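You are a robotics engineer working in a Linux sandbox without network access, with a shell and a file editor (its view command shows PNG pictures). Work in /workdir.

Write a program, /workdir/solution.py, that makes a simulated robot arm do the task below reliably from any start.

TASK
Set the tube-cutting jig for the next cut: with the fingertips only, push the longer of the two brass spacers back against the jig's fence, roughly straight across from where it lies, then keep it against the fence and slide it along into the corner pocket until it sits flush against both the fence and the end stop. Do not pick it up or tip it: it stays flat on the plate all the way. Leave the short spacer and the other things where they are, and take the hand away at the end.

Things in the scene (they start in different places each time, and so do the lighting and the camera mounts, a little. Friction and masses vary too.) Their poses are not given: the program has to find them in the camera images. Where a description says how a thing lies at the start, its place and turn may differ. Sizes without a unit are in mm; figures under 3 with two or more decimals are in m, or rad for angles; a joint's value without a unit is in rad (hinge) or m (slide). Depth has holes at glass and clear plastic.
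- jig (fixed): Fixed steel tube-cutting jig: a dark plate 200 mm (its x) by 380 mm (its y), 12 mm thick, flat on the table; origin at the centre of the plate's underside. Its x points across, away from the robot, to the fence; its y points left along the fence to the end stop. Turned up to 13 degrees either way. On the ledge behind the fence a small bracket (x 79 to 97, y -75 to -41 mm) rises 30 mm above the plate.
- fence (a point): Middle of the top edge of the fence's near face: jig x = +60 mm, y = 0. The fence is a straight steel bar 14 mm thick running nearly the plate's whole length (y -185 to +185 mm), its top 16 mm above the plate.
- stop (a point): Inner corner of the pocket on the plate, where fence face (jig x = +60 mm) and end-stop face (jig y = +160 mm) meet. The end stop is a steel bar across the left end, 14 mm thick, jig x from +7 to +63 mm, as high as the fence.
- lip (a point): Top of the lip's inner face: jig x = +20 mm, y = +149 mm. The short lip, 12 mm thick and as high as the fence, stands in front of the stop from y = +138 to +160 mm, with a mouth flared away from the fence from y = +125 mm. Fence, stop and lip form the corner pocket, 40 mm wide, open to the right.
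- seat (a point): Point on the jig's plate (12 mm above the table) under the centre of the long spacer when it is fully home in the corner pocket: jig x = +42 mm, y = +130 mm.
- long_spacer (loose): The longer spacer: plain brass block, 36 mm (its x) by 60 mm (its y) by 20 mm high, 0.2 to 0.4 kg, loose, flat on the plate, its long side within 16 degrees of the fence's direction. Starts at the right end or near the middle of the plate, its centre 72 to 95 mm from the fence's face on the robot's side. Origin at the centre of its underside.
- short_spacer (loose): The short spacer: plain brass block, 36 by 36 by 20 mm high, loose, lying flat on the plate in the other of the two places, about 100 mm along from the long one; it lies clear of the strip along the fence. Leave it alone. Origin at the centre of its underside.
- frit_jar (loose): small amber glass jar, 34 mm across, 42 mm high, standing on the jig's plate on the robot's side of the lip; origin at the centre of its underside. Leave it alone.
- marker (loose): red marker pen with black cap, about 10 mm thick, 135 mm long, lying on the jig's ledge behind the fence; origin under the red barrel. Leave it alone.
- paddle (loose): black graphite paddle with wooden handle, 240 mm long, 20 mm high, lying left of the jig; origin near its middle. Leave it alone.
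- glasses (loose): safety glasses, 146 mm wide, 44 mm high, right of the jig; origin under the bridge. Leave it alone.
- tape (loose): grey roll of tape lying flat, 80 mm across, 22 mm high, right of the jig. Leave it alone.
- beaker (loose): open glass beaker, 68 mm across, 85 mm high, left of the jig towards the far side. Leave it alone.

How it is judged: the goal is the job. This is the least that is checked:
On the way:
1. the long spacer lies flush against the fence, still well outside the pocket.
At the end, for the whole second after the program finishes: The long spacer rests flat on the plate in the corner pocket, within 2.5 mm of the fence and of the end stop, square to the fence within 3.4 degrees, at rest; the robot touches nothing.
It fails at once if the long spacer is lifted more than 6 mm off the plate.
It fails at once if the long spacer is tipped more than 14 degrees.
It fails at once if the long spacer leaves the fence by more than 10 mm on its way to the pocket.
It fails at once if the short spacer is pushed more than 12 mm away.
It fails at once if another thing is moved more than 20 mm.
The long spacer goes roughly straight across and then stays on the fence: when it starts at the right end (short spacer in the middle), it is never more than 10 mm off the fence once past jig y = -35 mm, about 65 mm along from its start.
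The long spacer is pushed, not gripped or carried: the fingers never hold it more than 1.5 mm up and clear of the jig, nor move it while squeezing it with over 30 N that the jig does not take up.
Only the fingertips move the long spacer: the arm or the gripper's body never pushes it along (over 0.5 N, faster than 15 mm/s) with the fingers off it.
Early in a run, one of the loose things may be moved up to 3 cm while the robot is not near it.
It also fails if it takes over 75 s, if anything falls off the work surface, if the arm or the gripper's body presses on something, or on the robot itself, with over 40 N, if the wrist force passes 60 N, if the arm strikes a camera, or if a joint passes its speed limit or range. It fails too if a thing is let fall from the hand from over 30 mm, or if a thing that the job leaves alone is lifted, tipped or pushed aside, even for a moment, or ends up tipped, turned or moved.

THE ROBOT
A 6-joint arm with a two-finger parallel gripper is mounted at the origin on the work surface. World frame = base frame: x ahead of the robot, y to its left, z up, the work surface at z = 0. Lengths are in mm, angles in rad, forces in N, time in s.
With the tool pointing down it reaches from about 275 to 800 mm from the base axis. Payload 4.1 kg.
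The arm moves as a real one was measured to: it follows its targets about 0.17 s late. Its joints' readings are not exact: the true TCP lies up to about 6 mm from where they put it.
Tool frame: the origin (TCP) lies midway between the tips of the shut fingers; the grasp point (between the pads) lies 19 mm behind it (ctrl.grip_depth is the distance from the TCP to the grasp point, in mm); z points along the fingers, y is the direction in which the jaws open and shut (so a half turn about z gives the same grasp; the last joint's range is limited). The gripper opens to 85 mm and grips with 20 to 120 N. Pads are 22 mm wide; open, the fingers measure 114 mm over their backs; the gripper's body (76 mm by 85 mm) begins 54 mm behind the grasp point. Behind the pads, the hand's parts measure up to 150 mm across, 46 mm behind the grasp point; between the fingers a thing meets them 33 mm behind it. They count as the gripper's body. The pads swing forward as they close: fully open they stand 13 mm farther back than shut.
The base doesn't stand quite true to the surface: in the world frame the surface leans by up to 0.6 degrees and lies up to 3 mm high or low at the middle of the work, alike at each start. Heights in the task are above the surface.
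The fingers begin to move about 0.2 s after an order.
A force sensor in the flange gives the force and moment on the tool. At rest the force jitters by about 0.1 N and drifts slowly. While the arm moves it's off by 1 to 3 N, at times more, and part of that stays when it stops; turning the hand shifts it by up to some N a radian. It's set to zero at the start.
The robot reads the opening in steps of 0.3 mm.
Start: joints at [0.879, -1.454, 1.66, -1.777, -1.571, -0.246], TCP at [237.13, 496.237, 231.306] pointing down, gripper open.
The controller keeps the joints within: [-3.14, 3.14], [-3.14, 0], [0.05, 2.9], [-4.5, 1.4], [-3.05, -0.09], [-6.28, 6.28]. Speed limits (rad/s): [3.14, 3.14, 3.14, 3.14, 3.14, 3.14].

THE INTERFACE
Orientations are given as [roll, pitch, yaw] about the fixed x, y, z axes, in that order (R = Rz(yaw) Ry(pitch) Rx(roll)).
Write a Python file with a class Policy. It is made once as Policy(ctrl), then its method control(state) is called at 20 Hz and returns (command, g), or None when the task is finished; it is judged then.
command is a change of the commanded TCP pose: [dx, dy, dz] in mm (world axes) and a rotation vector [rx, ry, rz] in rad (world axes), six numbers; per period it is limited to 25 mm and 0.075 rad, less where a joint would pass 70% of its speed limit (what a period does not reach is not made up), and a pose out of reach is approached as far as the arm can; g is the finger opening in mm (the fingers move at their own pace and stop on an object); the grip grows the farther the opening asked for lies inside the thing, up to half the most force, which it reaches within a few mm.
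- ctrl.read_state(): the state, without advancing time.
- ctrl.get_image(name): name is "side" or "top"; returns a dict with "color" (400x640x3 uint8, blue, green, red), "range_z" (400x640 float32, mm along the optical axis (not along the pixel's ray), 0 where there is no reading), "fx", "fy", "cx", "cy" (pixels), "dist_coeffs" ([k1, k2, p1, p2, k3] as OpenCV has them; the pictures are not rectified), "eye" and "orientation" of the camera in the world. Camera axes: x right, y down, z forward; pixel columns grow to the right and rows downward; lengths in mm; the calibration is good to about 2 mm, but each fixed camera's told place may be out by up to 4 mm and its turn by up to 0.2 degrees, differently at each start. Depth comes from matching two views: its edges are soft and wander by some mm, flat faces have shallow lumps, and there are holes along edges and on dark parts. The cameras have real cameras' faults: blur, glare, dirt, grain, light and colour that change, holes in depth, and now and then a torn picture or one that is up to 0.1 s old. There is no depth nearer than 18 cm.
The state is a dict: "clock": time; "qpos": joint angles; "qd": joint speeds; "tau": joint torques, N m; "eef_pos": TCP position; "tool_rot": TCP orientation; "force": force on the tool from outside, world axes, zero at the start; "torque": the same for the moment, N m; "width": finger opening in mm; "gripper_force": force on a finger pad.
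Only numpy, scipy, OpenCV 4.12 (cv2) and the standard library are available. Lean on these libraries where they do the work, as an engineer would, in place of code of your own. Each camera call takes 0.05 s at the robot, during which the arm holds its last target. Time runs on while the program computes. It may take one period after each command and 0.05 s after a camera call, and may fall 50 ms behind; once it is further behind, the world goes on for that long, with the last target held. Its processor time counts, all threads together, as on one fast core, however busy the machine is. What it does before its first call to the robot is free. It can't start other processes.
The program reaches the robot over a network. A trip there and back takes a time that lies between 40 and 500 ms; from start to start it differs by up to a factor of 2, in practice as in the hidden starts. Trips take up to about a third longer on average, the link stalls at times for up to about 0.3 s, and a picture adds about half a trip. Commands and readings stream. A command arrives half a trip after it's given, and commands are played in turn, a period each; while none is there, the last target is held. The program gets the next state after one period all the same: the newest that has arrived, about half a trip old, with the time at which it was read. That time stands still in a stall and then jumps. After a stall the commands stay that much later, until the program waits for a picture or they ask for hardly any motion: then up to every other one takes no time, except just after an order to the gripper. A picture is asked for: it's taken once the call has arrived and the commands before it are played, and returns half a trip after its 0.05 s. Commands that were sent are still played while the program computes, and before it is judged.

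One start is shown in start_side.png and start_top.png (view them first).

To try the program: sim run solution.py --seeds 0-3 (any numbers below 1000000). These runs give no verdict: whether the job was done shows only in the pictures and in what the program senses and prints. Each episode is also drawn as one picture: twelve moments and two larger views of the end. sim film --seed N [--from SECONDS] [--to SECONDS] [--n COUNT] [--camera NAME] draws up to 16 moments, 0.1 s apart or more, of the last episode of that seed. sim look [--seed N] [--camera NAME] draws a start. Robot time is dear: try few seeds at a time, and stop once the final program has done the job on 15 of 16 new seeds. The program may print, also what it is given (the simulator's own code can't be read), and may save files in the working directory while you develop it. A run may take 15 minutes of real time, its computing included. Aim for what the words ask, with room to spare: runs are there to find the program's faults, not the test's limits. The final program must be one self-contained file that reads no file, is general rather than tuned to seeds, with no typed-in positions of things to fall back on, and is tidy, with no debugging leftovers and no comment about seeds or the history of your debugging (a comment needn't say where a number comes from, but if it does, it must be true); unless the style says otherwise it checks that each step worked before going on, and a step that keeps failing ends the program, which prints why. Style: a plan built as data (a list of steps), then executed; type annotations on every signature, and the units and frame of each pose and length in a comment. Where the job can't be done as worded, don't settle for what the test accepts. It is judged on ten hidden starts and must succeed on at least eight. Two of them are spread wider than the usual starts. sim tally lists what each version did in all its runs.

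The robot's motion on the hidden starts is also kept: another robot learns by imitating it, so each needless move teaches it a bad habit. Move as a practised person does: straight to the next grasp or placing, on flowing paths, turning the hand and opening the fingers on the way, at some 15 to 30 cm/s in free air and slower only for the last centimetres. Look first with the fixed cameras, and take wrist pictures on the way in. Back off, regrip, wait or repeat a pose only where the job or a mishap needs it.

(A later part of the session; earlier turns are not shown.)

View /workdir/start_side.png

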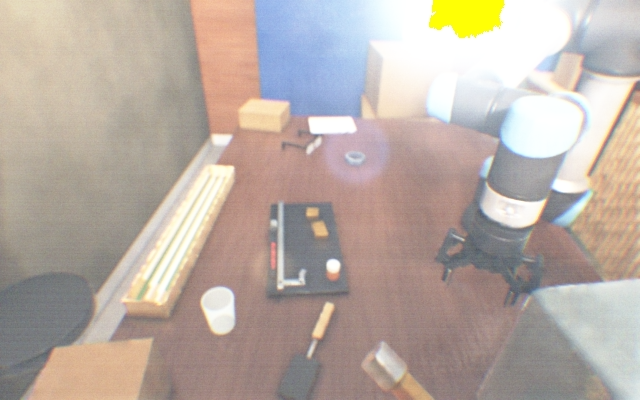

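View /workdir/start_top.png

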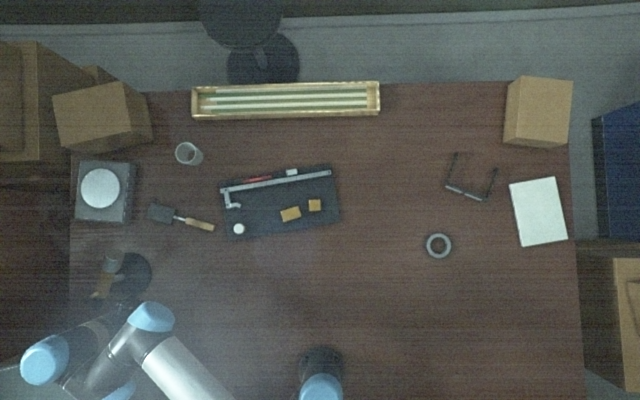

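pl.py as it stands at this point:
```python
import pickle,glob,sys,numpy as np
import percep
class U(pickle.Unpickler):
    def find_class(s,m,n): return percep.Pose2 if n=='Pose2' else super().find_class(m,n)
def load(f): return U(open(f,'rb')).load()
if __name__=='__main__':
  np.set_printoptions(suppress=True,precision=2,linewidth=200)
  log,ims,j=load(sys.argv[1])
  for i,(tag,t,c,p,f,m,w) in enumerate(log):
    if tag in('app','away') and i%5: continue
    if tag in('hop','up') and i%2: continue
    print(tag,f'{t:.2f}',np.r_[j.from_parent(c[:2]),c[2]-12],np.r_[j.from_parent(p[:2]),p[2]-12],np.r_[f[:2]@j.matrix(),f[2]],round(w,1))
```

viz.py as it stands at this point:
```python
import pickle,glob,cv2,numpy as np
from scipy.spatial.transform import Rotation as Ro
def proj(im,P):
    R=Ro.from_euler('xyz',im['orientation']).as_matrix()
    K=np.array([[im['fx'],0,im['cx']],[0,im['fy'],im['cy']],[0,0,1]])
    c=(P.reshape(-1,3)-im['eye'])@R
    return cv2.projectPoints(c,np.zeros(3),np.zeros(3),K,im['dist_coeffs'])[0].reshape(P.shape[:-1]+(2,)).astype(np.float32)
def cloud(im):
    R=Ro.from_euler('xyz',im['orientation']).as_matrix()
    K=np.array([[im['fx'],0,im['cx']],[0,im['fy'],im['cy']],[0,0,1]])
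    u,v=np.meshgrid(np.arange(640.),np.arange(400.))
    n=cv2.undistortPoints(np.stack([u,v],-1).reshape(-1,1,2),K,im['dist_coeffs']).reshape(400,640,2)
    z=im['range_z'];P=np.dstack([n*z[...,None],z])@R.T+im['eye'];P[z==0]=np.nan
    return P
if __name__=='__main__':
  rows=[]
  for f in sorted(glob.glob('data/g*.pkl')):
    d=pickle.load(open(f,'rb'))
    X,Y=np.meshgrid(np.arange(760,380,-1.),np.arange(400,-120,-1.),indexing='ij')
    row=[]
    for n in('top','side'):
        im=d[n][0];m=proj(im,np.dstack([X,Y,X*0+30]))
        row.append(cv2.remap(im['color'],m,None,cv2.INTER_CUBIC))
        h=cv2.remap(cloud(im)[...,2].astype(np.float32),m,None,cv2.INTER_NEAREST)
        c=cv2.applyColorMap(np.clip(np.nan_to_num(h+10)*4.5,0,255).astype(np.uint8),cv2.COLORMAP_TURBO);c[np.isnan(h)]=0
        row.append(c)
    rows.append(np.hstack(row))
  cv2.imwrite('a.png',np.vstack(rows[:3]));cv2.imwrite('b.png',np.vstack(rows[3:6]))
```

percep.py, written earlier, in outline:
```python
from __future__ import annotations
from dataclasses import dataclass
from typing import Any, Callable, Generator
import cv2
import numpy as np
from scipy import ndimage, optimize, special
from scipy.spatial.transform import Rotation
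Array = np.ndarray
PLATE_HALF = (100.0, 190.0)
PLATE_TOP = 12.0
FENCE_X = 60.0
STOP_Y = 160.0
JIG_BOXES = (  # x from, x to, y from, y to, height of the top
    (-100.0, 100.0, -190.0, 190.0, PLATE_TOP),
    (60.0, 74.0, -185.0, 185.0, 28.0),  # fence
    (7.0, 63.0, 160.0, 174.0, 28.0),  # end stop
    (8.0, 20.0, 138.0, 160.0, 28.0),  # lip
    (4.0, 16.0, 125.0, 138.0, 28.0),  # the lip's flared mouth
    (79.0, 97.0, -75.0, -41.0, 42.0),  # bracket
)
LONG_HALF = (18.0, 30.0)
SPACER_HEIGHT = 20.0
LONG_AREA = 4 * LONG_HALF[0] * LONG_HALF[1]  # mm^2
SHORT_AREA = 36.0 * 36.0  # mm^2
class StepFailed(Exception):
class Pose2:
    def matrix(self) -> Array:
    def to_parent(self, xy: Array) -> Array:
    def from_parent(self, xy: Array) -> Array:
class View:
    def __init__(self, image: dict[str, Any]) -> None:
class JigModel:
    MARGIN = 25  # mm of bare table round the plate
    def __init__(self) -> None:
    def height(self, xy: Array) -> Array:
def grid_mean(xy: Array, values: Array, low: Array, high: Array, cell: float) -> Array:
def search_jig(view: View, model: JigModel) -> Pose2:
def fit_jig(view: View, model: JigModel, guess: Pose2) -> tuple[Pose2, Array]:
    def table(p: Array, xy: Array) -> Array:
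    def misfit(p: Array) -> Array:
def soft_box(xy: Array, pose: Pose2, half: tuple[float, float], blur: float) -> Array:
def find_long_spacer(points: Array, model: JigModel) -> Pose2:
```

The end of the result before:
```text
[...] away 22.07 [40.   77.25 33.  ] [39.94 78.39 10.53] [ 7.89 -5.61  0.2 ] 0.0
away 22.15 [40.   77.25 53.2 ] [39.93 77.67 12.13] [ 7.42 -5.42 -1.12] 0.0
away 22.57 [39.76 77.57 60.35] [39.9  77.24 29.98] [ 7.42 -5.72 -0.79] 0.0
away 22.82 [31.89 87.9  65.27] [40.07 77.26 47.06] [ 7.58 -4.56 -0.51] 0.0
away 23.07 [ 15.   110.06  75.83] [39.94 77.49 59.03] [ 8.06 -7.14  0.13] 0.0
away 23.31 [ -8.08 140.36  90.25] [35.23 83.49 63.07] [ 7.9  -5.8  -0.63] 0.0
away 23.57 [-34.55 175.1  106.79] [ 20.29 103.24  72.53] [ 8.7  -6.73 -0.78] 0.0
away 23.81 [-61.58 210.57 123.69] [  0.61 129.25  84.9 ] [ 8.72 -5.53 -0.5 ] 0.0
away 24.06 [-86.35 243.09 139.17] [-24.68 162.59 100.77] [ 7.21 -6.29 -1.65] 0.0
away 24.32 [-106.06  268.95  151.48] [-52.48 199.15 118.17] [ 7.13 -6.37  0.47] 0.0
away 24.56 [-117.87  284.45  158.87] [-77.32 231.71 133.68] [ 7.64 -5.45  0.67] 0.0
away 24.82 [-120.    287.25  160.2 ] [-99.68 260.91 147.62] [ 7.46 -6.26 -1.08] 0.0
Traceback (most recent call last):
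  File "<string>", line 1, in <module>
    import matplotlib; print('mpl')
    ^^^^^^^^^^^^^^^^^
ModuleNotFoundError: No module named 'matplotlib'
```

```bash
cd /workdir; cat > v2.py <<'E'
from pl import *; from viz import *; from percep import *
rows=[]
m=JigModel()
for f in sorted(glob.glob('data/e_*.pkl')):
    log,ims,j=load(f); row=[]
    tcp=ims['st1']['eef_pos']
    for n in ('side1',):
        im=ims[n]; u,v=proj(im,tcp[None])[0]; u0,v0=int(u)-50,int(v)-75
        c=cv2.resize(im['color'][v0:v0+100,u0:u0+100],None,fx=5,fy=5,interpolation=cv2.INTER_CUBIC)
        d=im['range_z'][v0:v0+100,u0:u0+100]; dd=cv2.applyColorMap(np.clip((d-850)*.7,0,255).astype(np.uint8),cv2.COLORMAP_TURBO); dd[d==0]=0
        dd=cv2.resize(dd,None,fx=5,fy=5,interpolation=0)
        for z in (0,73,150):
          a,b=proj(im,(tcp+[0,0,z])[None])[0]
          for k in(c,dd): cv2.circle(k,(int((a-u0+.5)*5),int((b-v0+.5)*5)),2,(0,0,255),-1)
        row+=[c,dd]
        jj,p=fit_jig(View(im),m,j); print(jj,find_long_spacer(p,m))
    for n in('top2','side2'):
        im=ims[n]; jj,p=fit_jig(View(im),m,j)
        X,Y=np.meshgrid(np.arange(100,-25,-.25),np.arange(195,70,-.25),indexing='ij')
        P=np.dstack([jj.to_parent(np.dstack([X,Y])),X*0+28])
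        c=cv2.remap(im['color'],proj(im,P),None,cv2.INTER_CUBIC)
        cv2.rectangle(c,(35*4,40*4),(95*4,76*4),(0,0,255),1); row.append(c)
    rows.append(np.hstack(row))
cv2.imwrite('a.png',np.vstack(rows))
E
python3 v2.py; python3 pl.py data/e_645_72.pkl | grep -E '^(x|y|z)' | awk 'NR%3==0'
```

View /workdir/a.png

```text
   fit [ 5.27616e+02 -7.63600e+00 -2.10000e-01 -1.43600e+00 -7.00000e-03
 -1.10000e-02] 1.7139661313338994 7
   areas [1956.  304.]
Pose2(x=np.float64(527.6161349427598), y=np.float64(-7.636470890641447), yaw=np.float64(-0.20980337181083922)) Pose2(x=np.float64(-18.540660844508633), y=np.float64(-3.0041147620184874), yaw=np.float64(0.21357428562662972))
   fit [ 5.33134e+02 -7.90900e+00 -2.09000e-01 -7.22000e-01 -0.00000e+00
 -7.00000e-03] 1.8925764159039344 6
   fit [ 5.27664e+02 -7.52300e+00 -2.14000e-01 -1.67000e+00 -1.00000e-03
 -1.00000e-02] 1.7245297012925018 14
   fit [ 6.46856e+02  6.44940e+01  1.89000e-01 -4.24100e+00 -8.00000e-03
 -7.00000e-03] 1.5770305368079218 8
   areas [2236. 1160.]
Pose2(x=np.float64(646.8556959387953), y=np.float64(64.49385862330959), yaw=np.float64(0.18918149055281774)) Pose2(x=np.float64(-55.04500671100598), y=np.float64(44.30855783410769), yaw=np.float64(-0.16359985188255877))
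   fit [ 6.45221e+02  7.22740e+01  2.00000e-01 -5.81400e+00 -6.00000e-03
 -0.00000e+00] 2.0429898972807976 3
   fit [ 6.47359e+02  6.37670e+01  1.93000e-01 -3.91500e+00 -8.00000e-03
 -8.00000e-03] 1.5850901891062614 8
z 5.78 [-101.78   45.34    9.4 ] [-101.79   45.34   10.01] [-5.17  0.6   0.79] 24.0
z 5.92 [-101.78   45.34    8.8 ] [-101.78   45.34    9.98] [-5.1   0.43  0.56] 24.0
z 6.08 [-101.78   45.34    8.2 ] [-101.78   45.33    9.61] [-4.97  0.25  1.04] 24.0
z 6.21 [-101.78   45.34    7.6 ] [-101.78   45.34    9.12] [-5.25  0.58  0.75] 24.0
z 6.38 [-101.78   45.34    7.  ] [-101.78   45.34    8.46] [-5.73  0.96  0.4 ] 24.0
z 6.53 [-101.78   45.34    6.4 ] [-101.78   45.34    7.86] [-4.74  0.18  0.34] 24.0
z 6.67 [-101.78   45.34    5.8 ] [-101.78   45.34    7.26] [-4.51  0.62  0.39] 24.0
z 6.83 [-101.78   45.34    5.2 ] [-101.78   45.34    6.66] [-4.46  0.92  0.75] 24.0
z 6.97 [-101.78   45.34    4.6 ] [-101.79   45.34    6.06] [-4.25  0.9   0.66] 24.0
z 7.12 [-101.78   45.34    4.  ] [-101.79   45.34    5.46] [-4.2   0.44  0.88] 24.0
z 7.28 [-101.78   45.34    3.4 ] [-101.79   45.34    4.86] [-4.43  0.03  0.3 ] 24.0
z 7.42 [-101.78   45.34    2.8 ] [-101.78   45.34    4.26] [-5.11  0.14  0.56] 24.0
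z 7.58 [-101.78   45.34    2.2 ] [-101.78   45.34    3.66] [-4.97  0.38  0.81] 24.0
z 7.72 [-101.78   45.34    1.6 ] [-101.78   45.34    3.06] [-4.25  0.27  0.62] 24.0
z 7.87 [-101.78   45.34    1.  ] [-101.79   45.34    2.49] [-4.36  0.3   0.93] 24.0
z 8.03 [-101.78   45.34    0.4 ] [-101.78   45.34    1.86] [-4.26  0.18  0.78] 24.0
z 8.18 [-101.78   45.34   -0.2 ] [-101.78   45.34    1.26] [-4.05  0.41  1.35] 24.0
z 8.31 [-101.78   45.34   -0.4 ] [-101.69   45.29    0.98] [-8.22  1.16  9.67] 24.0
z 8.47 [-101.78   45.34   -0.4 ] [-101.59   45.25    0.76] [-14.47   2.04  20.95] 24.0
z 8.62 [-101.78   45.34   -0.4 ] [-101.55   45.25    0.69] [-17.2    2.18  25.83] 24.0
z 8.78 [-101.78   45.34   -0.4 ] [-101.55   45.25    0.68] [-18.06   2.61  26.12] 24.0
x 12.22 [ 3.5  45.34  9.6 ] [-0.17 45.33  9.6 ] [-5.64  0.93  1.18] 24.0
x 12.37 [ 4.25 45.34  9.6 ] [ 1.99 45.34  9.6 ] [-5.73  0.26  0.6 ] 24.0
x 12.52 [ 5.   45.34  9.6 ] [ 3.04 45.33  9.6 ] [-5.94  0.74  1.76] 24.0
x 12.68 [ 5.75 45.34  9.6 ] [ 3.89 45.33  9.6 ] [-5.47  1.12  1.86] 24.0
x 12.82 [ 6.5  45.34  9.6 ] [ 4.65 45.33  9.61] [-6.    1.09  1.34] 24.0
x 12.97 [ 7.25 45.34  9.6 ] [ 5.39 45.33  9.61] [-5.32  0.43  0.94] 24.0
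x 13.11 [ 8.   45.34  9.6 ] [ 6.06 45.34  9.61] [-5.6   0.68  1.13] 24.0
x 13.28 [ 8.75 45.34  9.6 ] [ 6.89 45.34  9.62] [-5.63  0.58  1.  ] 24.0
x 13.42 [ 9.5  45.34  9.6 ] [ 7.61 45.33  9.62] [-5.52  0.35  1.2 ] 24.0
x 13.57 [10.25 45.34  9.6 ] [ 8.36 45.34  9.62] [-5.11  0.44  1.23] 24.0
x 13.72 [11.   45.34  9.6 ] [ 9.14 45.34  9.62] [-5.31  0.9   0.49] 24.0
x 13.86 [11.75 45.34  9.6 ] [ 9.81 45.34  9.62] [-5.06  1.17  0.01] 24.0
x 14.03 [12.5  45.34  9.6 ] [10.65 45.34  9.62] [-5.15  0.5   0.11] 24.0
x 14.18 [13.25 45.34  9.6 ] [11.39 45.33  9.62] [-5.18  0.89  0.76] 24.0
x 14.32 [14.   45.34  9.6 ] [12.15 45.33  9.62] [-5.5   0.91  0.67] 24.0
x 14.47 [14.75 45.34  9.6 ] [12.86 45.34  9.62] [-5.9   1.03  0.11] 24.0
x 14.62 [15.5  45.34  9.6 ] [13.65 45.33  9.62] [-5.42  1.03  0.21] 24.0
x 14.78 [16.25 45.34  9.6 ] [14.39 45.33  9.62] [-5.34  0.74  0.24] 24.0
x 14.93 [17.   45.34  9.6 ] [15.15 45.33  9.62] [-5.83  0.95  0.79] 24.0
x 15.07 [17.75 45.34  9.6 ] [15.76 45.36  9.58] [-9.31  0.98  2.78] 24.0
x 15.22 [18.   45.34  9.6 ] [15.96 45.36  9.53] [-19.39   0.85   8.93] 24.0
x 15.38 [18.   45.34  9.6 ] [16.14 45.36  9.5 ] [-28.95   0.66  14.7 ] 24.0
x 15.53 [18.   45.34  9.6 ] [16.23 45.37  9.49] [-33.68   0.91  17.4 ] 24.0
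x 15.68 [18.   45.34  9.6 ] [16.25 45.37  9.49] [-34.61   0.7   17.96] 24.0
x 15.82 [18.   45.34  9.6 ] [16.25 45.37  9.49] [-34.65   1.08  17.7 ] 24.0
y 20.27 [44.  83.5  9.6] [43.83 76.98  9.57] [-4.82 -0.17 -0.13] -0.0
y 20.43 [44.   83.75  9.6 ] [43.88 79.6   9.63] [ -6.43 -16.25  -0.43] -0.0
y 20.57 [44.   83.75  9.6 ] [43.89 80.    9.69] [ -8.06 -23.55   0.63] -0.0
y 20.71 [44.   83.75  9.6 ] [43.89 80.12  9.72] [ -8.28 -25.97   1.07] -0.0
y 20.88 [44.   83.75  9.6 ] [43.9  80.14  9.73] [ -8.69 -26.53   1.09] -0.0
y 21.02 [44.   83.75  9.6 ] [43.9  80.14  9.73] [ -8.66 -26.65   1.26] -0.0
```

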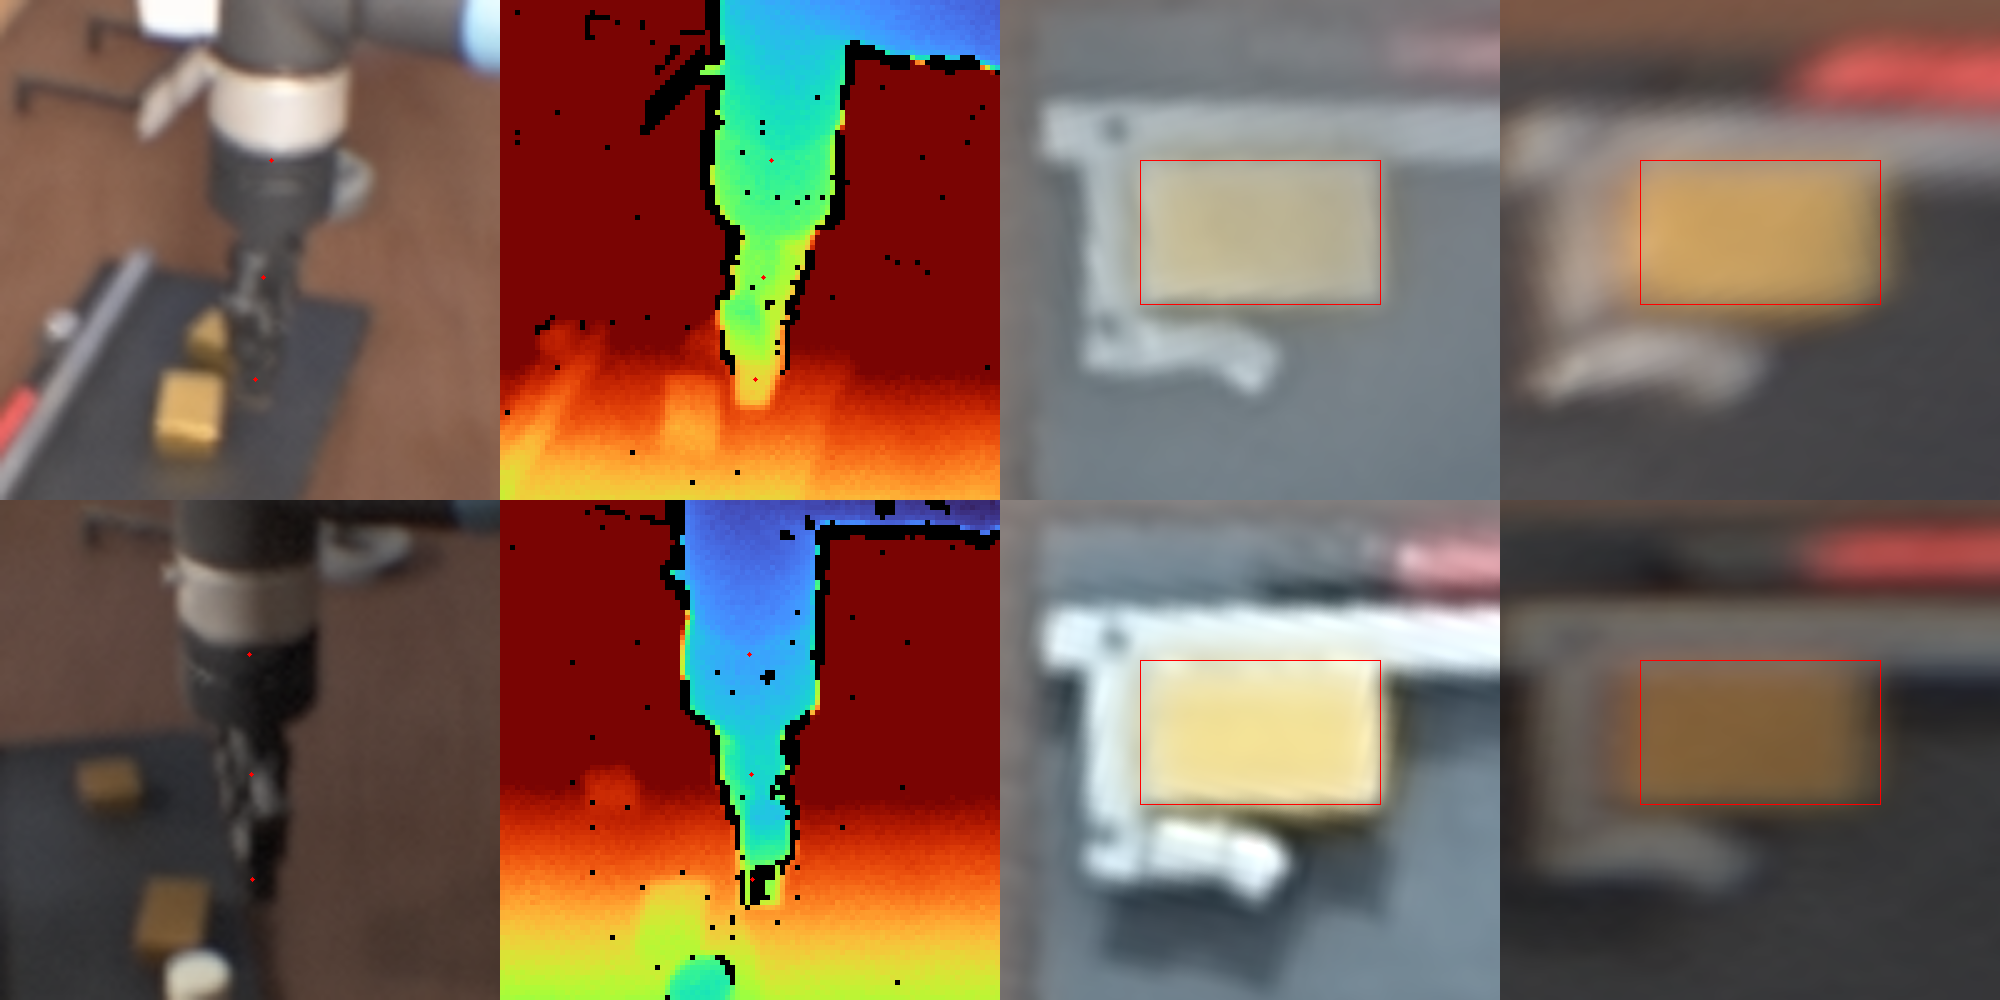

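```bash
cd /workdir; cat > v3.py <<'E'
from pl import *; from viz import *; from percep import *
np.set_printoptions(suppress=True,precision=1,linewidth=200)
m=JigModel()
for f in sorted(glob.glob('data/e_*.pkl')):
    log,ims,j=load(f)
    tcp=ims['st1']['eef_pos']; im=ims['side1']
    jj,p=fit_jig(View(im),m,j)
    P=cloud(im).reshape(-1,3);P=P[np.isfinite(P[:,0])]; P=P-tcp
    P=P[np.linalg.norm(P[:,:2],axis=1)<70]
    for z in range(80,260,15):
        Q=P[(P[:,2]>z)&(P[:,2]<z+15)][:,:2]
        r=optimize.least_squares(lambda p:np.linalg.norm(Q-p[:2],axis=1)-p[2],[0,0,38],loss='cauchy',f_scale=2)
        r2=optimize.least_squares(lambda p:np.linalg.norm(Q-p[:2],axis=1)-38,[0,0],loss='cauchy',f_scale=2)
        print(z,len(Q),r.x,r2.x,np.median(abs(r.fun)).round(1),'hand-true minus top-frame reading',jj.from_parent(tcp[:2]+r2.x)-j.from_parent(tcp[:2]))
E
python3 v3.py
```

```text
   fit [527.6  -7.6  -0.2  -1.4  -0.   -0. ] 1.7139661313338994 7
80 77 [115.  -35.2 141.5] [28.3 28. ] 2.2 hand-true minus top-frame reading [27.6 34.1]
95 73 [ 59.8 -14.9  83.5] [20.6 12. ] 2.4 hand-true minus top-frame reading [23.5 16.8]
110 49 [ 7.6  6.  35.8] [8.3 4. ] 2.2 hand-true minus top-frame reading [13.1  6.5]
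125 96 [-2.3 11.2 32.5] [-1.6  5.2] 1.1 hand-true minus top-frame reading [3.1 5.5]
140 121 [-2.5  7.1 35.1] [-2.4  3.8] 1.2 hand-true minus top-frame reading [2.7 4.1]
155 133 [-1.7  7.3 33.6] [-2.2  2.2] 1.1 hand-true minus top-frame reading [3.1 2.5]
170 99 [-2.5  8.5 30.9] [-4.8  0.6] 1.6 hand-true minus top-frame reading [1.  0.4]
185 125 [-3.5  8.8 32.8] [-4.1  2.6] 1.1 hand-true minus top-frame reading [1.2 2.5]
200 120 [-3.   8.8 32.7] [-4.   2.8] 0.9 hand-true minus top-frame reading [1.3 2.7]
215 126 [-2.5  9.9 32.9] [-2.7  4. ] 0.8 hand-true minus top-frame reading [2.4 4.1]
230 128 [-2.2  5.7 36.5] [-2.6  4. ] 1.1 hand-true minus top-frame reading [2.5 4.2]
245 153 [ -71.1 -258.3  308.1] [-5.4  6.7] 1.6 hand-true minus top-frame reading [-0.9  6.2]
   fit [646.9  64.5   0.2  -4.2  -0.   -0. ] 1.5770305368079218 8
80 72 [-183.5  -56.3  206.9] [-33.3  29.3] 2.5 hand-true minus top-frame reading [-27.8  42.1]
95 75 [-35.5   3.2  48.3] [-26.3   9. ] 2.7 hand-true minus top-frame reading [-24.8  20.8]
110 53 [-5.2 13.6 23.9] [-7.2 -0.9] 1.3 hand-true minus top-frame reading [-7.8  7.4]
125 100 [-1.1  3.5 35.1] [-0.5  0.4] 0.9 hand-true minus top-frame reading [-1.   7.5]
140 128 [-1.   4.5 34.9] [-0.8  0.9] 0.9 hand-true minus top-frame reading [-1.2  8. ]
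155 150 [-1.4  5.8 32.7] [-0.9 -0.5] 1.5 hand-true minus top-frame reading [-1.6  6.7]
170 110 [-2.1  4.3 31.5] [-0.7 -3.2] 1.5 hand-true minus top-frame reading [-1.9  4. ]
185 126 [-1.9  7.1 31.8] [-0.9  0. ] 0.8 hand-true minus top-frame reading [-1.4  7.2]
200 136 [-1.8  4.2 34.4] [-1.9 -0. ] 0.8 hand-true minus top-frame reading [-2.4  7.4]
215 141 [-2.2  3.7 35.7] [-2.3  1.1] 0.7 hand-true minus top-frame reading [-2.7  8.5]
230 139 [-2.1  3.5 35.8] [-2.3  1. ] 0.7 hand-true minus top-frame reading [-2.6  8.4]
245 183 [-23.1 -90.2 128.8] [-5.5  1.9] 1.9 hand-true minus top-frame reading [-5.6  9.9]
```

```bash
cd /workdir; cat > solution.py <<'E'
"""Push the long brass spacer across to the jig's fence, then along it into the corner pocket.

The top camera finds the jig and the spacer. With the hand just above the spacer, one side
picture shows whether the spacer is still there and where the hand truly stands on the jig.
Both pushes are made with the tips of the pads, and both end by touch.

Units: mm, rad, N, s.
World frame: the robot's base frame, with the table at z = 0.
Jig frame: origin under the plate's centre, x across to the fence, y along it to the end stop.
Hand pose: [x, y, z, lean, heading] of the TCP in the world frame. The heading is the direction
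in which the pads' edges face; the lean puts the fingertips ahead of the wrist in that direction.
"""

from __future__ import annotations

from collections import deque
from dataclasses import dataclass
from typing import Any, Callable, Iterator, Sequence

import cv2
import numpy as np
from scipy import ndimage, optimize, special
from scipy.spatial.transform import Rotation

cv2.setNumThreads(1)

Array = np.ndarray
Motion = Iterator[Array]  # one hand pose (world frame) per control period

# The jig and the spacer: mm, jig frame, heights above the table.
PLATE_HALF = (100.0, 190.0)
PLATE_TOP = 12.0
FENCE_X = 60.0
STOP_Y = 160.0
MOUTH_Y = 125.0
JIG_BOXES = (  # x from, x to, y from, y to, height of the top
    (-100.0, 100.0, -190.0, 190.0, PLATE_TOP),
    (FENCE_X, 74.0, -185.0, 185.0, 28.0),  # fence
    (7.0, 63.0, STOP_Y, 174.0, 28.0),  # end stop
    (8.0, 20.0, 138.0, STOP_Y, 28.0),  # lip
    (4.0, 16.0, MOUTH_Y, 138.0, 28.0),  # the lip's flared mouth, roughly
    (79.0, 97.0, -75.0, -41.0, 42.0),  # bracket
)
HALF_WIDTH, HALF_LENGTH, SPACER_HEIGHT = 18.0, 30.0, 20.0  # the long spacer
SEAT = (FENCE_X - HALF_WIDTH, STOP_Y - HALF_LENGTH)  # its centre when it is home
SEAT_GAP = 2.5  # mm, the most it may stand off the fence or the stop
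SEAT_SKEW = np.radians(3.4)

# The hand: mm, tool frame.
PAD_HALF = 11.0  # from the TCP to the pads' leading edge
BODY_RADIUS = 37.5  # the round part above the fingers
BODY_SPAN = (125.0, 235.0)  # how far behind the TCP that part lies
ACROSS_OPENING = 20.0  # two spread fingertips square the spacer up
LEAN = np.radians(5.0)
STEER = np.radians(2.0)  # heading towards the fence in the slide; keeps the spacer's nose on it

# The path: TCP heights above the plate and distances in the jig frame, mm.
PUSH_HEIGHT = 10.0
HOP_HEIGHT = 36.0
HOVER_HEIGHT = 60.0
CLEAR_HEIGHT = 120.0
LANDING_GAP = 12.0  # between the pads and the spacer as the hand comes down
RELEASE = 6.0  # drawn straight back after a push, before lifting
SLIDE_X = (SEAT[0] - 3.0, SEAT[0] - 0.5)  # the TCP edges towards the fence during the slide
PARK_X = -150.0  # on the robot's side of the plate, out of the top camera's view of the pocket

# Speeds, mm/s unless noted.
PERIOD = 0.05  # s
TRAVEL_SPEED = 280.0
NEAR_SPEED = 150.0
PUSH_SPEED = 100.0
GENTLE_SPEED = 45.0
CREEP_SPEED = 6.0
TURN_SPEED = 1.35  # rad/s
BLEND_PERIODS = 8  # corners, starts and stops are smoothed over this many periods

# Touch. The arm is about 20 N/mm stiff and its readings come late, so while it feels for
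# a contact its target is kept only a little ahead of the last reading.
CREEP_LEAD = 1.4  # mm
TOUCH_FORCE = 6.0  # N, rise that tells a contact with the jig from sliding friction
BUMP_FORCE = 30.0  # N, rise that stops any other move
FENCE_WINDOW = (-3.0, 8.0)  # mm round the expected contact in which it is felt for
STOP_WINDOW = (-5.0, 9.0)

ROUNDS = 3  # tries at the whole plan


class StepFailed(Exception):
    """A step did not have the effect it was meant to have."""


@dataclass(frozen=True)
class Pose2:
    """A planar frame in its parent frame: x, y in mm, yaw in rad."""

    x: float
    y: float
    yaw: float

    def matrix(self) -> Array:
        c, s = np.cos(self.yaw), np.sin(self.yaw)
        return np.array([[c, -s], [s, c]])

    def to_parent(self, xy: Array | Sequence[float]) -> Array:
        """Points (..., 2), mm, from this frame to the parent frame."""
        return np.asarray(xy) @ self.matrix().T + (self.x, self.y)

    def from_parent(self, xy: Array | Sequence[float]) -> Array:
        """Points (..., 2), mm, from the parent frame to this frame."""
        return (np.asarray(xy) - (self.x, self.y)) @ self.matrix()


def hand_rotation(pose: Array) -> Rotation:
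    """The tool's orientation in the world frame for a hand pose."""
    return Rotation.from_euler("xyz", [np.pi, -pose[3], pose[4]])


# ---------------------------------------------------------------------------------- seeing


@dataclass(frozen=True)
class Cloud:
    """Coloured points: xy (n, 2) and z (n,) in mm, in the frame named where it is made."""

    xy: Array
    z: Array
    bgr: Array

    def where(self, keep: Array) -> Cloud:
        return Cloud(self.xy[keep], self.z[keep], self.bgr[keep])


def world_cloud(image: dict[str, Any]) -> Cloud:
    """A camera picture as points in the world frame."""
    intrinsics = np.array([[image["fx"], 0, image["cx"]], [0, image["fy"], image["cy"]], [0, 0, 1]])
    rows, cols = np.nonzero(image["range_z"] > 0)
    if len(rows) == 0:
        raise StepFailed("the picture has no depth")
    pixels = np.column_stack([cols, rows]).astype(np.float32)[:, None]
    rays = cv2.undistortPoints(pixels, intrinsics, np.asarray(image["dist_coeffs"], float))[:, 0]
    depth = image["range_z"][rows, cols, None]
    rotation = Rotation.from_euler("xyz", image["orientation"])
    points = rotation.apply(np.hstack([rays * depth, depth])) + image["eye"]
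    return Cloud(points[:, :2], points[:, 2], image["color"][rows, cols])


class JigModel:
    """The jig's height over its own x-y plane, blurred as the depth cameras see it."""

    def __init__(self) -> None:
        self.half = np.array(PLATE_HALF) + 25  # mm, takes in a rim of bare table
        x, y = np.meshgrid(*(np.arange(0.5 - h, h) for h in self.half), indexing="ij")
        sharp = np.zeros(x.shape, np.float32)
        for x0, x1, y0, y1, top in JIG_BOXES:
            sharp[(x > x0) & (x < x1) & (y > y0) & (y < y1)] = top
        self.raster = cv2.GaussianBlur(sharp, (0, 0), 3.0)

    def covers(self, xy: Array) -> Array:
        """Which points (..., 2), mm, jig frame, lie within the model."""
        return np.all(np.abs(xy) < self.half, axis=-1)

    def height(self, xy: Array) -> Array:
        """Height above the table, mm, at points (..., 2), mm, jig frame."""
        return ndimage.map_coordinates(self.raster, np.moveaxis(xy + self.half - 0.5, -1, 0), order=1)


JIG_MODEL = JigModel()


def relief_map(cloud: Cloud, low: Array, high: Array, cell: float) -> Array:
    """Smoothed heights on a grid (rows along x) between two corners; mm, the cloud's frame."""
    edges = [np.arange(a, b + cell / 2, cell) for a, b in zip(low, high)]
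    total, count = (
        ndimage.gaussian_filter(np.histogram2d(*cloud.xy.T, bins=edges, weights=weights)[0], 1.0)
        for weights in (cloud.z, None)
    )
    return np.where(count > 0.05, total / np.maximum(count, 0.05), 0).astype(np.float32)


def search_jig(world: Cloud) -> Pose2:
    """Rough pose of the jig in the world frame, by matching its relief over the arm's reach."""
    cell, low, high = 5.0, np.array([150.0, -600.0]), np.array([950.0, 600.0])  # mm, world frame
    relief = relief_map(world.where(np.abs(world.z - 20) < 45), low, high, cell)
    reach = np.array([40, 52])  # cells from the template's centre to its edges
    offsets = cell * np.stack(np.meshgrid(*(np.arange(-n, n + 1) for n in reach), indexing="ij"), -1)
    matches = []
    for yaw in np.radians(np.arange(-24, 25, 3)):
        local = Pose2(0, 0, yaw).from_parent(offsets)
        mask = JIG_MODEL.covers(local).astype(np.float32)
        scores = cv2.matchTemplate(relief, JIG_MODEL.height(local), cv2.TM_CCOEFF_NORMED, mask=mask)
        _, score, _, (col, row) = cv2.minMaxLoc(np.where(np.abs(scores) <= 1, scores, 0))
        matches.append((score, Pose2(*(low + cell * (reach + (row, col) + 0.5)), yaw)))
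    score, pose = max(matches, key=lambda match: match[0])
    if score < 0.5:
        raise StepFailed(f"nothing in the picture looks like the jig (match {score:.2f})")
    return pose


def fit_jig(world: Cloud, guess: Pose2) -> tuple[Pose2, Cloud]:
    """The jig's pose in the world frame as this camera sees it, and the points round it
    in the jig frame, with z measured from the plate."""
    near = world.where(JIG_MODEL.covers(guess.from_parent(world.xy)) & (np.abs(world.z - 20) < 45))
    if len(near.z) < 2000:
        raise StepFailed("too little of the jig is in sight")

    def on_jig(p: Array) -> tuple[Array, Array]:
        """p: the jig's x, y, yaw, then the table's height and its two slopes."""
        xy = Pose2(*p[:3]).from_parent(near.xy)
        return xy, near.z - p[3] - xy @ p[4:]

    def misfit(p: Array) -> Array:
        xy, z = on_jig(p)
        return z - JIG_MODEL.height(xy)

    start = np.array([guess.x, guess.y, guess.yaw, 0, 0, 0])
    start[3] = np.median(misfit(start))
    scale = [1, 1, 0.01, 1, 0.01, 0.01]
    fit = optimize.least_squares(misfit, start, loss="cauchy", f_scale=4, x_scale=scale, ftol=1e-4, max_nfev=20)
    if np.median(np.abs(fit.fun)) > 4.0:
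        raise StepFailed("the depth picture does not fit the jig's shape")
    xy, z = on_jig(fit.x)
    return Pose2(*fit.x[:3]), Cloud(xy, z - PLATE_TOP, near.bgr)


def spacer_outline(xy: Array, pose: Pose2, blur: float) -> Array:
    """1 on a long spacer at `pose` and 0 beside it, with edges blurred by `blur`; mm, jig frame."""
    return special.ndtr(((HALF_WIDTH, HALF_LENGTH) - np.abs(pose.from_parent(xy))) / blur).prod(axis=-1)


def find_spacer(local: Cloud, last_seen: Pose2 | None) -> Pose2:
    """The long spacer's pose in the jig frame, from points in that frame: the largest
    block on the plate or, if it has been seen before, the block nearest to that place."""
    cell, low, high = 2.0, np.array([-110.0, -190.0]), np.array([FENCE_X, STOP_Y])  # mm, jig frame
    local = local.where((JIG_MODEL.height(local.xy) < PLATE_TOP + 2) & (local.xy[:, 0] < FENCE_X))
    relief = relief_map(local, low, high, cell)
    too_tall = ndimage.binary_dilation(relief > SPACER_HEIGHT + 10, iterations=3)
    labels, count = ndimage.label(ndimage.binary_opening((relief > 0.45 * SPACER_HEIGHT) & ~too_tall, iterations=3))
    blocks = []  # (area as a share of the long spacer's, centre)
    for label in range(1, count + 1):
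        cells = low + cell * (np.argwhere(labels == label) + 0.5)
        blocks.append((len(cells) * cell**2 / (4 * HALF_WIDTH * HALF_LENGTH), cells.mean(axis=0)))
    if last_seen is None:
        centres = [centre for share, centre in sorted(blocks, key=lambda b: -b[0]) if 0.78 < share < 1.45]
    else:
        centres = [centre for share, centre in blocks if 0.4 < share < 1.45]
        centres = [centre for centre in centres if np.linalg.norm(last_seen.from_parent(centre)) < 42]
        centres.sort(key=lambda centre: np.linalg.norm(last_seen.from_parent(centre)))
    if not centres:
        raise StepFailed("the long spacer is not in sight on the plate")
    near = local.where(np.linalg.norm(local.xy - centres[0], axis=1) < 48)

    def misfit(p: Array) -> Array:
        return near.z - SPACER_HEIGHT * spacer_outline(near.xy, Pose2(*p), 3.0)

    fit = optimize.least_squares(misfit, [*centres[0], 0], loss="cauchy", f_scale=5, x_scale=[1, 1, 0.05], ftol=1e-4)
    return Pose2(*fit.x)


def measure_seated_spacer(local: Cloud) -> Pose2:
    """The pose (jig frame) of the brass in the pocket. Colour tells it from the steel round
    it, which is nearly as high."""
    near = local.where(np.all(np.abs(local.xy - SEAT) < (32, 48), axis=1))
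    if len(near.z) < 250:
        raise StepFailed("the pocket is not in sight")
    yellow = near.bgr @ np.array([-1.0, 0.5, 0.5])

    def misfit(p: Array) -> Array:
        """p: the spacer's x, y, yaw, the blur, the background's yellow and the brass's extra."""
        return yellow - p[4] - p[5] * spacer_outline(near.xy, Pose2(*p[:3]), p[3])

    dull, bright = np.percentile(yellow, [20, 85])
    start = [*SEAT, 0, 3, dull, bright - dull]
    fit = optimize.least_squares(misfit, start, loss="soft_l1", f_scale=5, x_scale=[1, 1, 0.05, 1, 5, 5])
    if fit.x[5] < max(8.0, 3 * np.median(np.abs(fit.fun))):
        raise StepFailed("no brass is to be seen in the pocket")
    return Pose2(*fit.x[:3])


def find_tcp(world: Cloud, pose: Array) -> Array:
    """Where this camera sees the TCP (x, y in mm, world frame) of a hand said to be at `pose`,
    from the axis of the hand's round body."""
    rotation = hand_rotation(pose)
    points = rotation.inv().apply(np.column_stack([world.xy, world.z]) - pose[:3])  # tool frame
    on_body = (-points[:, 2] > BODY_SPAN[0]) & (-points[:, 2] < BODY_SPAN[1])
    ring = points[on_body & (np.linalg.norm(points[:, :2], axis=1) < BODY_RADIUS + 25), :2]
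    if len(ring) < 150:
        raise StepFailed("the hand is not in sight")

    def misfit(centre: Array) -> Array:
        return np.linalg.norm(ring - centre, axis=1) - BODY_RADIUS

    fit = optimize.least_squares(misfit, [0.0, 0.0], loss="cauchy", f_scale=2)
    if np.median(np.abs(fit.fun)) > 3.5 or np.linalg.norm(fit.x) > 18:
        raise StepFailed("the hand's body is not seen where the joints put it")
    return pose[:2] + rotation.apply([*fit.x, 0])[:2]


# ---------------------------------------------------------------------------------- moving


@dataclass(frozen=True)
class Leg:
    """A straight move to a hand pose (world frame) at a speed in mm/s."""

    pose: Array
    speed: float


def blended_path(start: Array, legs: Sequence[Leg]) -> Array:
    """Hand poses, one per period, along the legs, with smooth corners, start and stop."""
    poses = np.array([start, *(leg.pose for leg in legs)])
    moves = np.diff(poses, axis=0)
    travel = np.linalg.norm(moves[:, :3], axis=1) / [leg.speed for leg in legs]
    turning = np.linalg.norm(moves[:, 3:], axis=1) / TURN_SPEED
    times = np.concatenate([[0], np.cumsum(np.maximum(travel, turning) + 1e-6)])
    ticks = PERIOD * np.arange(2 - BLEND_PERIODS, np.ceil(times[-1] / PERIOD) + BLEND_PERIODS)
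    window = np.hanning(BLEND_PERIODS + 2)[1:-1]
    return np.column_stack(
        [np.convolve(np.interp(ticks, times, column), window / window.sum(), "valid") for column in poses.T]
    )


@dataclass(frozen=True)
class Step:
    """One step of the plan. Its action raises StepFailed if it did not work."""

    name: str
    action: Callable[[], Motion | None]
    attempts: int = 1
    needed: Callable[[], bool] = lambda: True


class Policy:
    def __init__(self, ctrl: Any) -> None:
        self.ctrl = ctrl
        self.state: dict[str, Any] = {}
        self.forces: deque[Array] = deque(maxlen=24)  # N, world axes, the latest periods
        self.target = np.zeros(5)  # the commanded hand pose
        self.opening = ACROSS_OPENING  # mm
        self.jig = Pose2(0, 0, 0)  # in the world frame of the arm's readings; set by survey
        self.spacer = Pose2(0, 0, 0)  # in the jig frame; set by survey
        self.survey_cameras = deque(["top", "top", "side"])
        self.plan = [
            Step("find the jig and the long spacer", self.survey, attempts=3),
            Step("move in above the spacer", self.approach),
            Step("look again at the spacer and the hand", self.look_again, attempts=3),
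            Step("push the spacer across to the fence", self.push_across, needed=self.off_fence),
            Step("slide the spacer into the pocket", self.slide_home),
            Step("take the hand away", self.withdraw),
            Step("check the seat", self.check_seat, attempts=3),
        ]
        self.motion = self.run()

    def control(self, state: dict[str, Any]) -> tuple[Array, float] | None:
        if not self.state:
            self.target = np.array([*state["eef_pos"], -state["tool_rot"][1], state["tool_rot"][2]])
        self.state = state
        self.forces.append(np.asarray(state["force"], float))
        pose = next(self.motion, None)
        if pose is None:
            return None
        turn = (hand_rotation(pose) * hand_rotation(self.target).inv()).as_rotvec()
        command = np.concatenate([pose[:3] - self.target[:3], turn])
        self.target = pose
        return command, self.opening

    # Executing the plan

    def run(self) -> Motion:
        """Execute the plan; after a mishap, clear the jig and start over from a fresh look."""
        for _ in range(ROUNDS):
            try:
                for step in self.plan:
                    if step.needed():
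                        yield from self.execute(step)
            except StepFailed as failure:
                reason = failure
                if self.target[2] < PLATE_TOP + CLEAR_HEIGHT - 1:
                    yield from self.withdraw()
            else:
                print("Done: the long spacer is home in the pocket.")
                return
        print(f"Giving up after {ROUNDS} tries: {reason}.")

    def execute(self, step: Step) -> Motion:
        for attempt in range(1, step.attempts + 1):
            try:
                yield from step.action() or ()
                return
            except StepFailed as failure:
                print(f"Could not {step.name}: {failure}.")
                if attempt == step.attempts:
                    raise

    # The steps

    def survey(self) -> None:
        world = world_cloud(self.ctrl.get_image(self.survey_cameras[0]))
        self.survey_cameras.rotate(-1)
        self.jig, local = fit_jig(world, search_jig(world))
        self.spacer = find_spacer(local, None)
        self.survey_cameras = deque(["top", "top", "side"])

    def approach(self) -> Motion:
        """The last stretch runs along the tool's axis, so that the arm's lag does not shift
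        the hand's body sideways in the picture that follows."""
        if self.off_fence():
            hover = self.hand_pose(*self.across_start(), HOVER_HEIGHT, 0)
        else:
            hover = self.hand_pose(*self.slide_start(), HOVER_HEIGHT, np.pi / 2 - STEER)
        above = hover.copy()
        above[:3] -= hand_rotation(hover).apply([0, 0, 45.0])
        yield from self.follow([Leg(above, TRAVEL_SPEED), Leg(hover, NEAR_SPEED)])

    def look_again(self) -> None:
        """Seeing hand and jig in one picture cancels both the camera's and the joints' errors."""
        world = world_cloud(self.ctrl.get_image("side"))
        seen_jig, local = fit_jig(world, self.jig)
        tcp = seen_jig.from_parent(find_tcp(world, self.target))  # mm, jig frame
        self.spacer = find_spacer(local, self.spacer)
        self.shift_jig(self.jig.from_parent(self.target[:2]) - tcp)

    def push_across(self) -> Motion:
        self.opening = ACROSS_OPENING
        x, y = self.across_start()
        contact_x = FENCE_X - 2 * HALF_WIDTH - PAD_HALF  # TCP, jig frame, with the spacer on the fence
        feel_x = contact_x + FENCE_WINDOW[0]
        yield from self.follow([
            Leg(self.hand_pose(x, y, HOP_HEIGHT, 0), NEAR_SPEED),
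            Leg(self.hand_pose(x, y, PUSH_HEIGHT, 0), PUSH_SPEED),
            Leg(self.hand_pose(min(x + LANDING_GAP + 4, feel_x), y, PUSH_HEIGHT, 0), GENTLE_SPEED),
            Leg(self.hand_pose(max(x + LANDING_GAP, feel_x - 8), y, PUSH_HEIGHT, 0), PUSH_SPEED),
            Leg(self.hand_pose(feel_x, y, PUSH_HEIGHT, 0), GENTLE_SPEED),
        ])
        yield from self.feel_for("fence", 0, contact_x + FENCE_WINDOW[1])
        self.shift_jig(np.array([self.reading()[0] - contact_x, 0]))
        self.spacer = Pose2(SEAT[0], y, 0)

    def slide_home(self) -> Motion:
        """Step over the spacer's corner to its right end, turning on the way, and push."""
        self.opening = 0.0
        heading = np.pi / 2 - STEER
        x, y = self.slide_start()
        contact_y = STOP_Y - 2 * HALF_LENGTH - PAD_HALF  # TCP, jig frame, with the spacer home
        feel_y = contact_y + STOP_WINDOW[0]
        met_y = min(y + LANDING_GAP + 4, feel_y)
        mouth_y = max(met_y, feel_y - 20)

        def along(at_y: float) -> Array:
            return self.hand_pose(np.interp(at_y, (y, feel_y), SLIDE_X), at_y, PUSH_HEIGHT, heading)

        yield from self.follow([
            *self.lift_off(HOP_HEIGHT),
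            Leg(self.hand_pose(x, y, HOP_HEIGHT, heading), NEAR_SPEED),
            Leg(along(y), PUSH_SPEED),
            Leg(along(met_y), GENTLE_SPEED),
            Leg(along(mouth_y), PUSH_SPEED),
            Leg(along(feel_y), GENTLE_SPEED),
        ])
        yield from self.feel_for("end stop", 1, contact_y + STOP_WINDOW[1])

    def withdraw(self) -> Motion:
        y = self.jig.from_parent(self.target[:2])[1]
        park = self.hand_pose(PARK_X, y, CLEAR_HEIGHT, self.target[4] - self.jig.yaw)
        legs = [*self.lift_off(HOVER_HEIGHT + 10), Leg(park, TRAVEL_SPEED)]
        yield from blended_path(self.target, legs)

    def check_seat(self) -> None:
        _, local = fit_jig(world_cloud(self.ctrl.get_image("top")), self.jig)
        seen = measure_seated_spacer(local)
        off_fence, off_stop = SEAT[0] - seen.x, SEAT[1] - seen.y
        finding = f"{off_fence:.1f} mm off the fence, {off_stop:.1f} mm off the stop, turned {seen.yaw:.3f} rad"
        if max(off_fence, off_stop) > SEAT_GAP or abs(seen.yaw) > SEAT_SKEW:
            raise StepFailed(f"the spacer is seen {finding}")
        print(f"The spacer is seen {finding}.")

    # Geometry

    def off_fence(self) -> bool:
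        """Whether the spacer is to be pushed across: not once it is on the fence or behind the lip."""
        return self.spacer.x < SEAT[0] - 4 and self.spacer.y + HALF_LENGTH < MOUTH_Y

    def across_start(self) -> tuple[float, float]:
        """Where the TCP comes down (mm, jig frame): short of the middle of the spacer's near face."""
        x, y = self.spacer.to_parent([-HALF_WIDTH, 0])
        skew = ACROSS_OPENING * abs(np.tan(self.spacer.yaw))
        return x - skew - PAD_HALF - LANDING_GAP, y

    def slide_start(self) -> tuple[float, float]:
        """Where the TCP comes down (mm, jig frame): short of the spacer's right end."""
        return SLIDE_X[0], self.spacer.y - HALF_LENGTH - PAD_HALF - LANDING_GAP

    def hand_pose(self, x: float, y: float, height: float, heading: float) -> Array:
        """The hand pose (world frame) for a TCP at x, y (mm) and a heading (rad) in the jig
        frame, `height` mm above the plate."""
        return np.array([*self.jig.to_parent([x, y]), PLATE_TOP + height, LEAN, self.jig.yaw + heading])

    def shift_jig(self, shift: Array) -> None:
        """Correct the jig's place by a shift in mm along its own axes."""
        self.jig = Pose2(*self.jig.to_parent(shift), self.jig.yaw)

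    def reading(self) -> Array:
        """The TCP's x, y by the latest reading, mm, jig frame."""
        return self.jig.from_parent(self.state["eef_pos"][:2])

    def lift_off(self, height: float) -> list[Leg]:
        """Legs that free the fingertips from the spacer and raise them to `height` mm above the plate."""
        if self.target[2] >= PLATE_TOP + height:
            return []
        back = self.target.copy()
        back[:2] -= RELEASE * np.array([np.cos(back[4]), np.sin(back[4])])
        up = back.copy()
        up[2] = PLATE_TOP + height
        return [Leg(back, GENTLE_SPEED), Leg(up, NEAR_SPEED)]

    # Guarded motion

    def force_rise(self) -> Array:
        """The force (N, world axes) less its recent level, which takes out drift and friction."""
        return self.forces[-1] - np.median(self.forces, axis=0)

    def follow(self, legs: Sequence[Leg]) -> Motion:
        """Move along the legs, and stop if the hand runs into something. A contact that
        the move begins in is first given time to fade."""
        grace = 20 if self.target[2] < PLATE_TOP + PUSH_HEIGHT + 1 else 0  # periods
        for tick, pose in enumerate(blended_path(self.target, legs)):
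            if tick >= grace and np.linalg.norm(self.force_rise()) > BUMP_FORCE:
                yield from blended_path(self.target, [Leg(self.pose_read(), NEAR_SPEED)])
                raise StepFailed("the hand ran into something")
            yield pose

    def pose_read(self) -> Array:
        """The hand pose (world frame) at the TCP's latest reading."""
        return np.array([*self.state["eef_pos"], *self.target[3:]])

    def feel_for(self, name: str, axis: int, limit: float) -> Motion:
        """Creep along a jig axis until the spacer bears on the jig, at most to `limit`
        (the TCP's coordinate on that axis, mm)."""
        direction = np.array([*self.jig.matrix()[:, axis], 0])  # world axes
        start = self.jig.from_parent(self.target[:2])[axis]
        deadline = self.state["clock"] + 12.0
        while -self.force_rise() @ direction < TOUCH_FORCE:
            reached = self.reading()[axis]
            if reached > limit or self.state["clock"] > deadline:
                raise StepFailed(f"the spacer did not come up against the {name}")
            lead = self.jig.from_parent(self.target[:2])[axis] - reached
            pose = self.target.copy()
            pose[:3] += direction * np.clip(CREEP_LEAD - lead, 0, CREEP_SPEED * PERIOD)
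            yield pose
        if self.reading()[axis] < start - 3:
            raise StepFailed(f"the spacer stuck short of the {name}")
E
cat > dev_tail.py <<'E'

import pickle as _pk
_P=Policy
class _C:
    def __init__(s,c): s.c=c; s.ims=[]
    def get_image(s,n):
        im=s.c.get_image(n); s.ims.append((n,im,s.p.target.copy())); return im
class Policy(_P):
    def __init__(s,ctrl):
        c=_C(ctrl); c.p=s; super().__init__(c); s.log=[]; s.tag=''
    def execute(s,step):
        s.tag=step.action.__name__
        yield from super().execute(step)
        if s.tag in('survey','look_again'): print(f"  {s.state['clock']:.1f}",s.tag,np.round([s.jig.x,s.jig.y,np.degrees(s.jig.yaw),s.spacer.x,s.spacer.y,np.degrees(s.spacer.yaw)],1))
        if s.tag=='survey' and not hasattr(s,'name'): s.name=f'{s.jig.x:.0f}_{s.jig.y:.0f}'
    def feel_for(s,name,axis,limit):
        s.tag='feel'+str(axis); t=s.state['clock']
        yield from super().feel_for(name,axis,limit)
        print(f"  {s.state['clock']:.1f} {name}: contact err {s.reading()[axis]-(13,89)[axis]:.1f} after {s.state['clock']-t:.1f}s")
    def control(s,st):
        r=super().control(st)
        s.log.append((s.tag,st['clock'],s.target.copy(),st['eef_pos'],st['force'],st['torque'],st['width']))
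        if r is None: _pk.dump((s.log,s.ctrl.ims,s.jig),open(f'/workdir/data/r_{getattr(s,"name","x")}.pkl','wb'))
        return r
E
cat > t2.py <<'E'
from solution import *
from pl import load
import pickle,glob,time
for f in sorted(glob.glob('data/g*.pkl')):
    d=pickle.load(open(f,'rb'))
    for n in('top','side'):
      for im in d[n][:1]:
       try:
        t=time.process_time();w=world_cloud(im);j,l=fit_jig(w,search_jig(w)); s=find_spacer(l,None if n=='top' else s)
        print(n,np.round([j.x,j.y,np.degrees(j.yaw),s.x,s.y,np.degrees(s.yaw)],1),round(time.process_time()-t,2))
       except StepFailed as e: print(n,e)
for f in sorted(glob.glob('data/e_*.pkl')):
    log,ims,j=load(f); print(measure_seated_spacer(fit_jig(world_cloud(ims['top2']),j)[1]))
print(blended_path(np.zeros(5),[Leg(np.array([10,0,0,0,0.]),50)])[:,0])
E
OMP_NUM_THREADS=1 python3 t2.py
```

```text
top [583.    4.    2.3   7.   34.2   1.1] 0.22
side [ 5.84e+02 -2.00e-01  2.50e+00  5.40e+00  3.95e+01  9.00e-01] 0.19
top [533.5  -7.6 -11.9 -18.6  -4.8  11. ] 0.17
side [528.2  -8.  -12.  -20.3  -2.2  13.5] 0.19
top [645.2  72.4  11.4 -56.9  43.   -7.6] 0.17
side [648.   64.2  11.1 -55.4  44.9  -8.5] 0.16
top [586.4  52.6 -10.3 -34.9  33.9 -11.4] 0.16
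side [587.8  51.5 -10.1 -37.3  36.1 -14.1] 0.16
top [ 515.9  -73.6   -5.6  -17.8 -107.3   10.5] 0.17
side [ 517.9  -74.    -5.6  -20.  -113.9    1.6] 0.16
top [ 5.523e+02 -7.960e+01 -1.070e+01 -3.170e+01 -2.000e-01  9.700e+00] 0.16
side [ 5.563e+02 -8.020e+01 -1.020e+01 -3.040e+01 -4.000e-01  8.300e+00] 0.16
Pose2(x=np.float64(42.573088812383986), y=np.float64(131.50104611349659), yaw=np.float64(0.02621364483624039))
Pose2(x=np.float64(41.7264816144897), y=np.float64(130.04197662681966), yaw=np.float64(0.006190093303574246))
[ 0.06498733  0.35951568  1.07070862  2.32070237  4.0445109   5.95544629
  7.67926185  8.92926638  9.64047009  9.93500678  9.9999987  10.        ]
```

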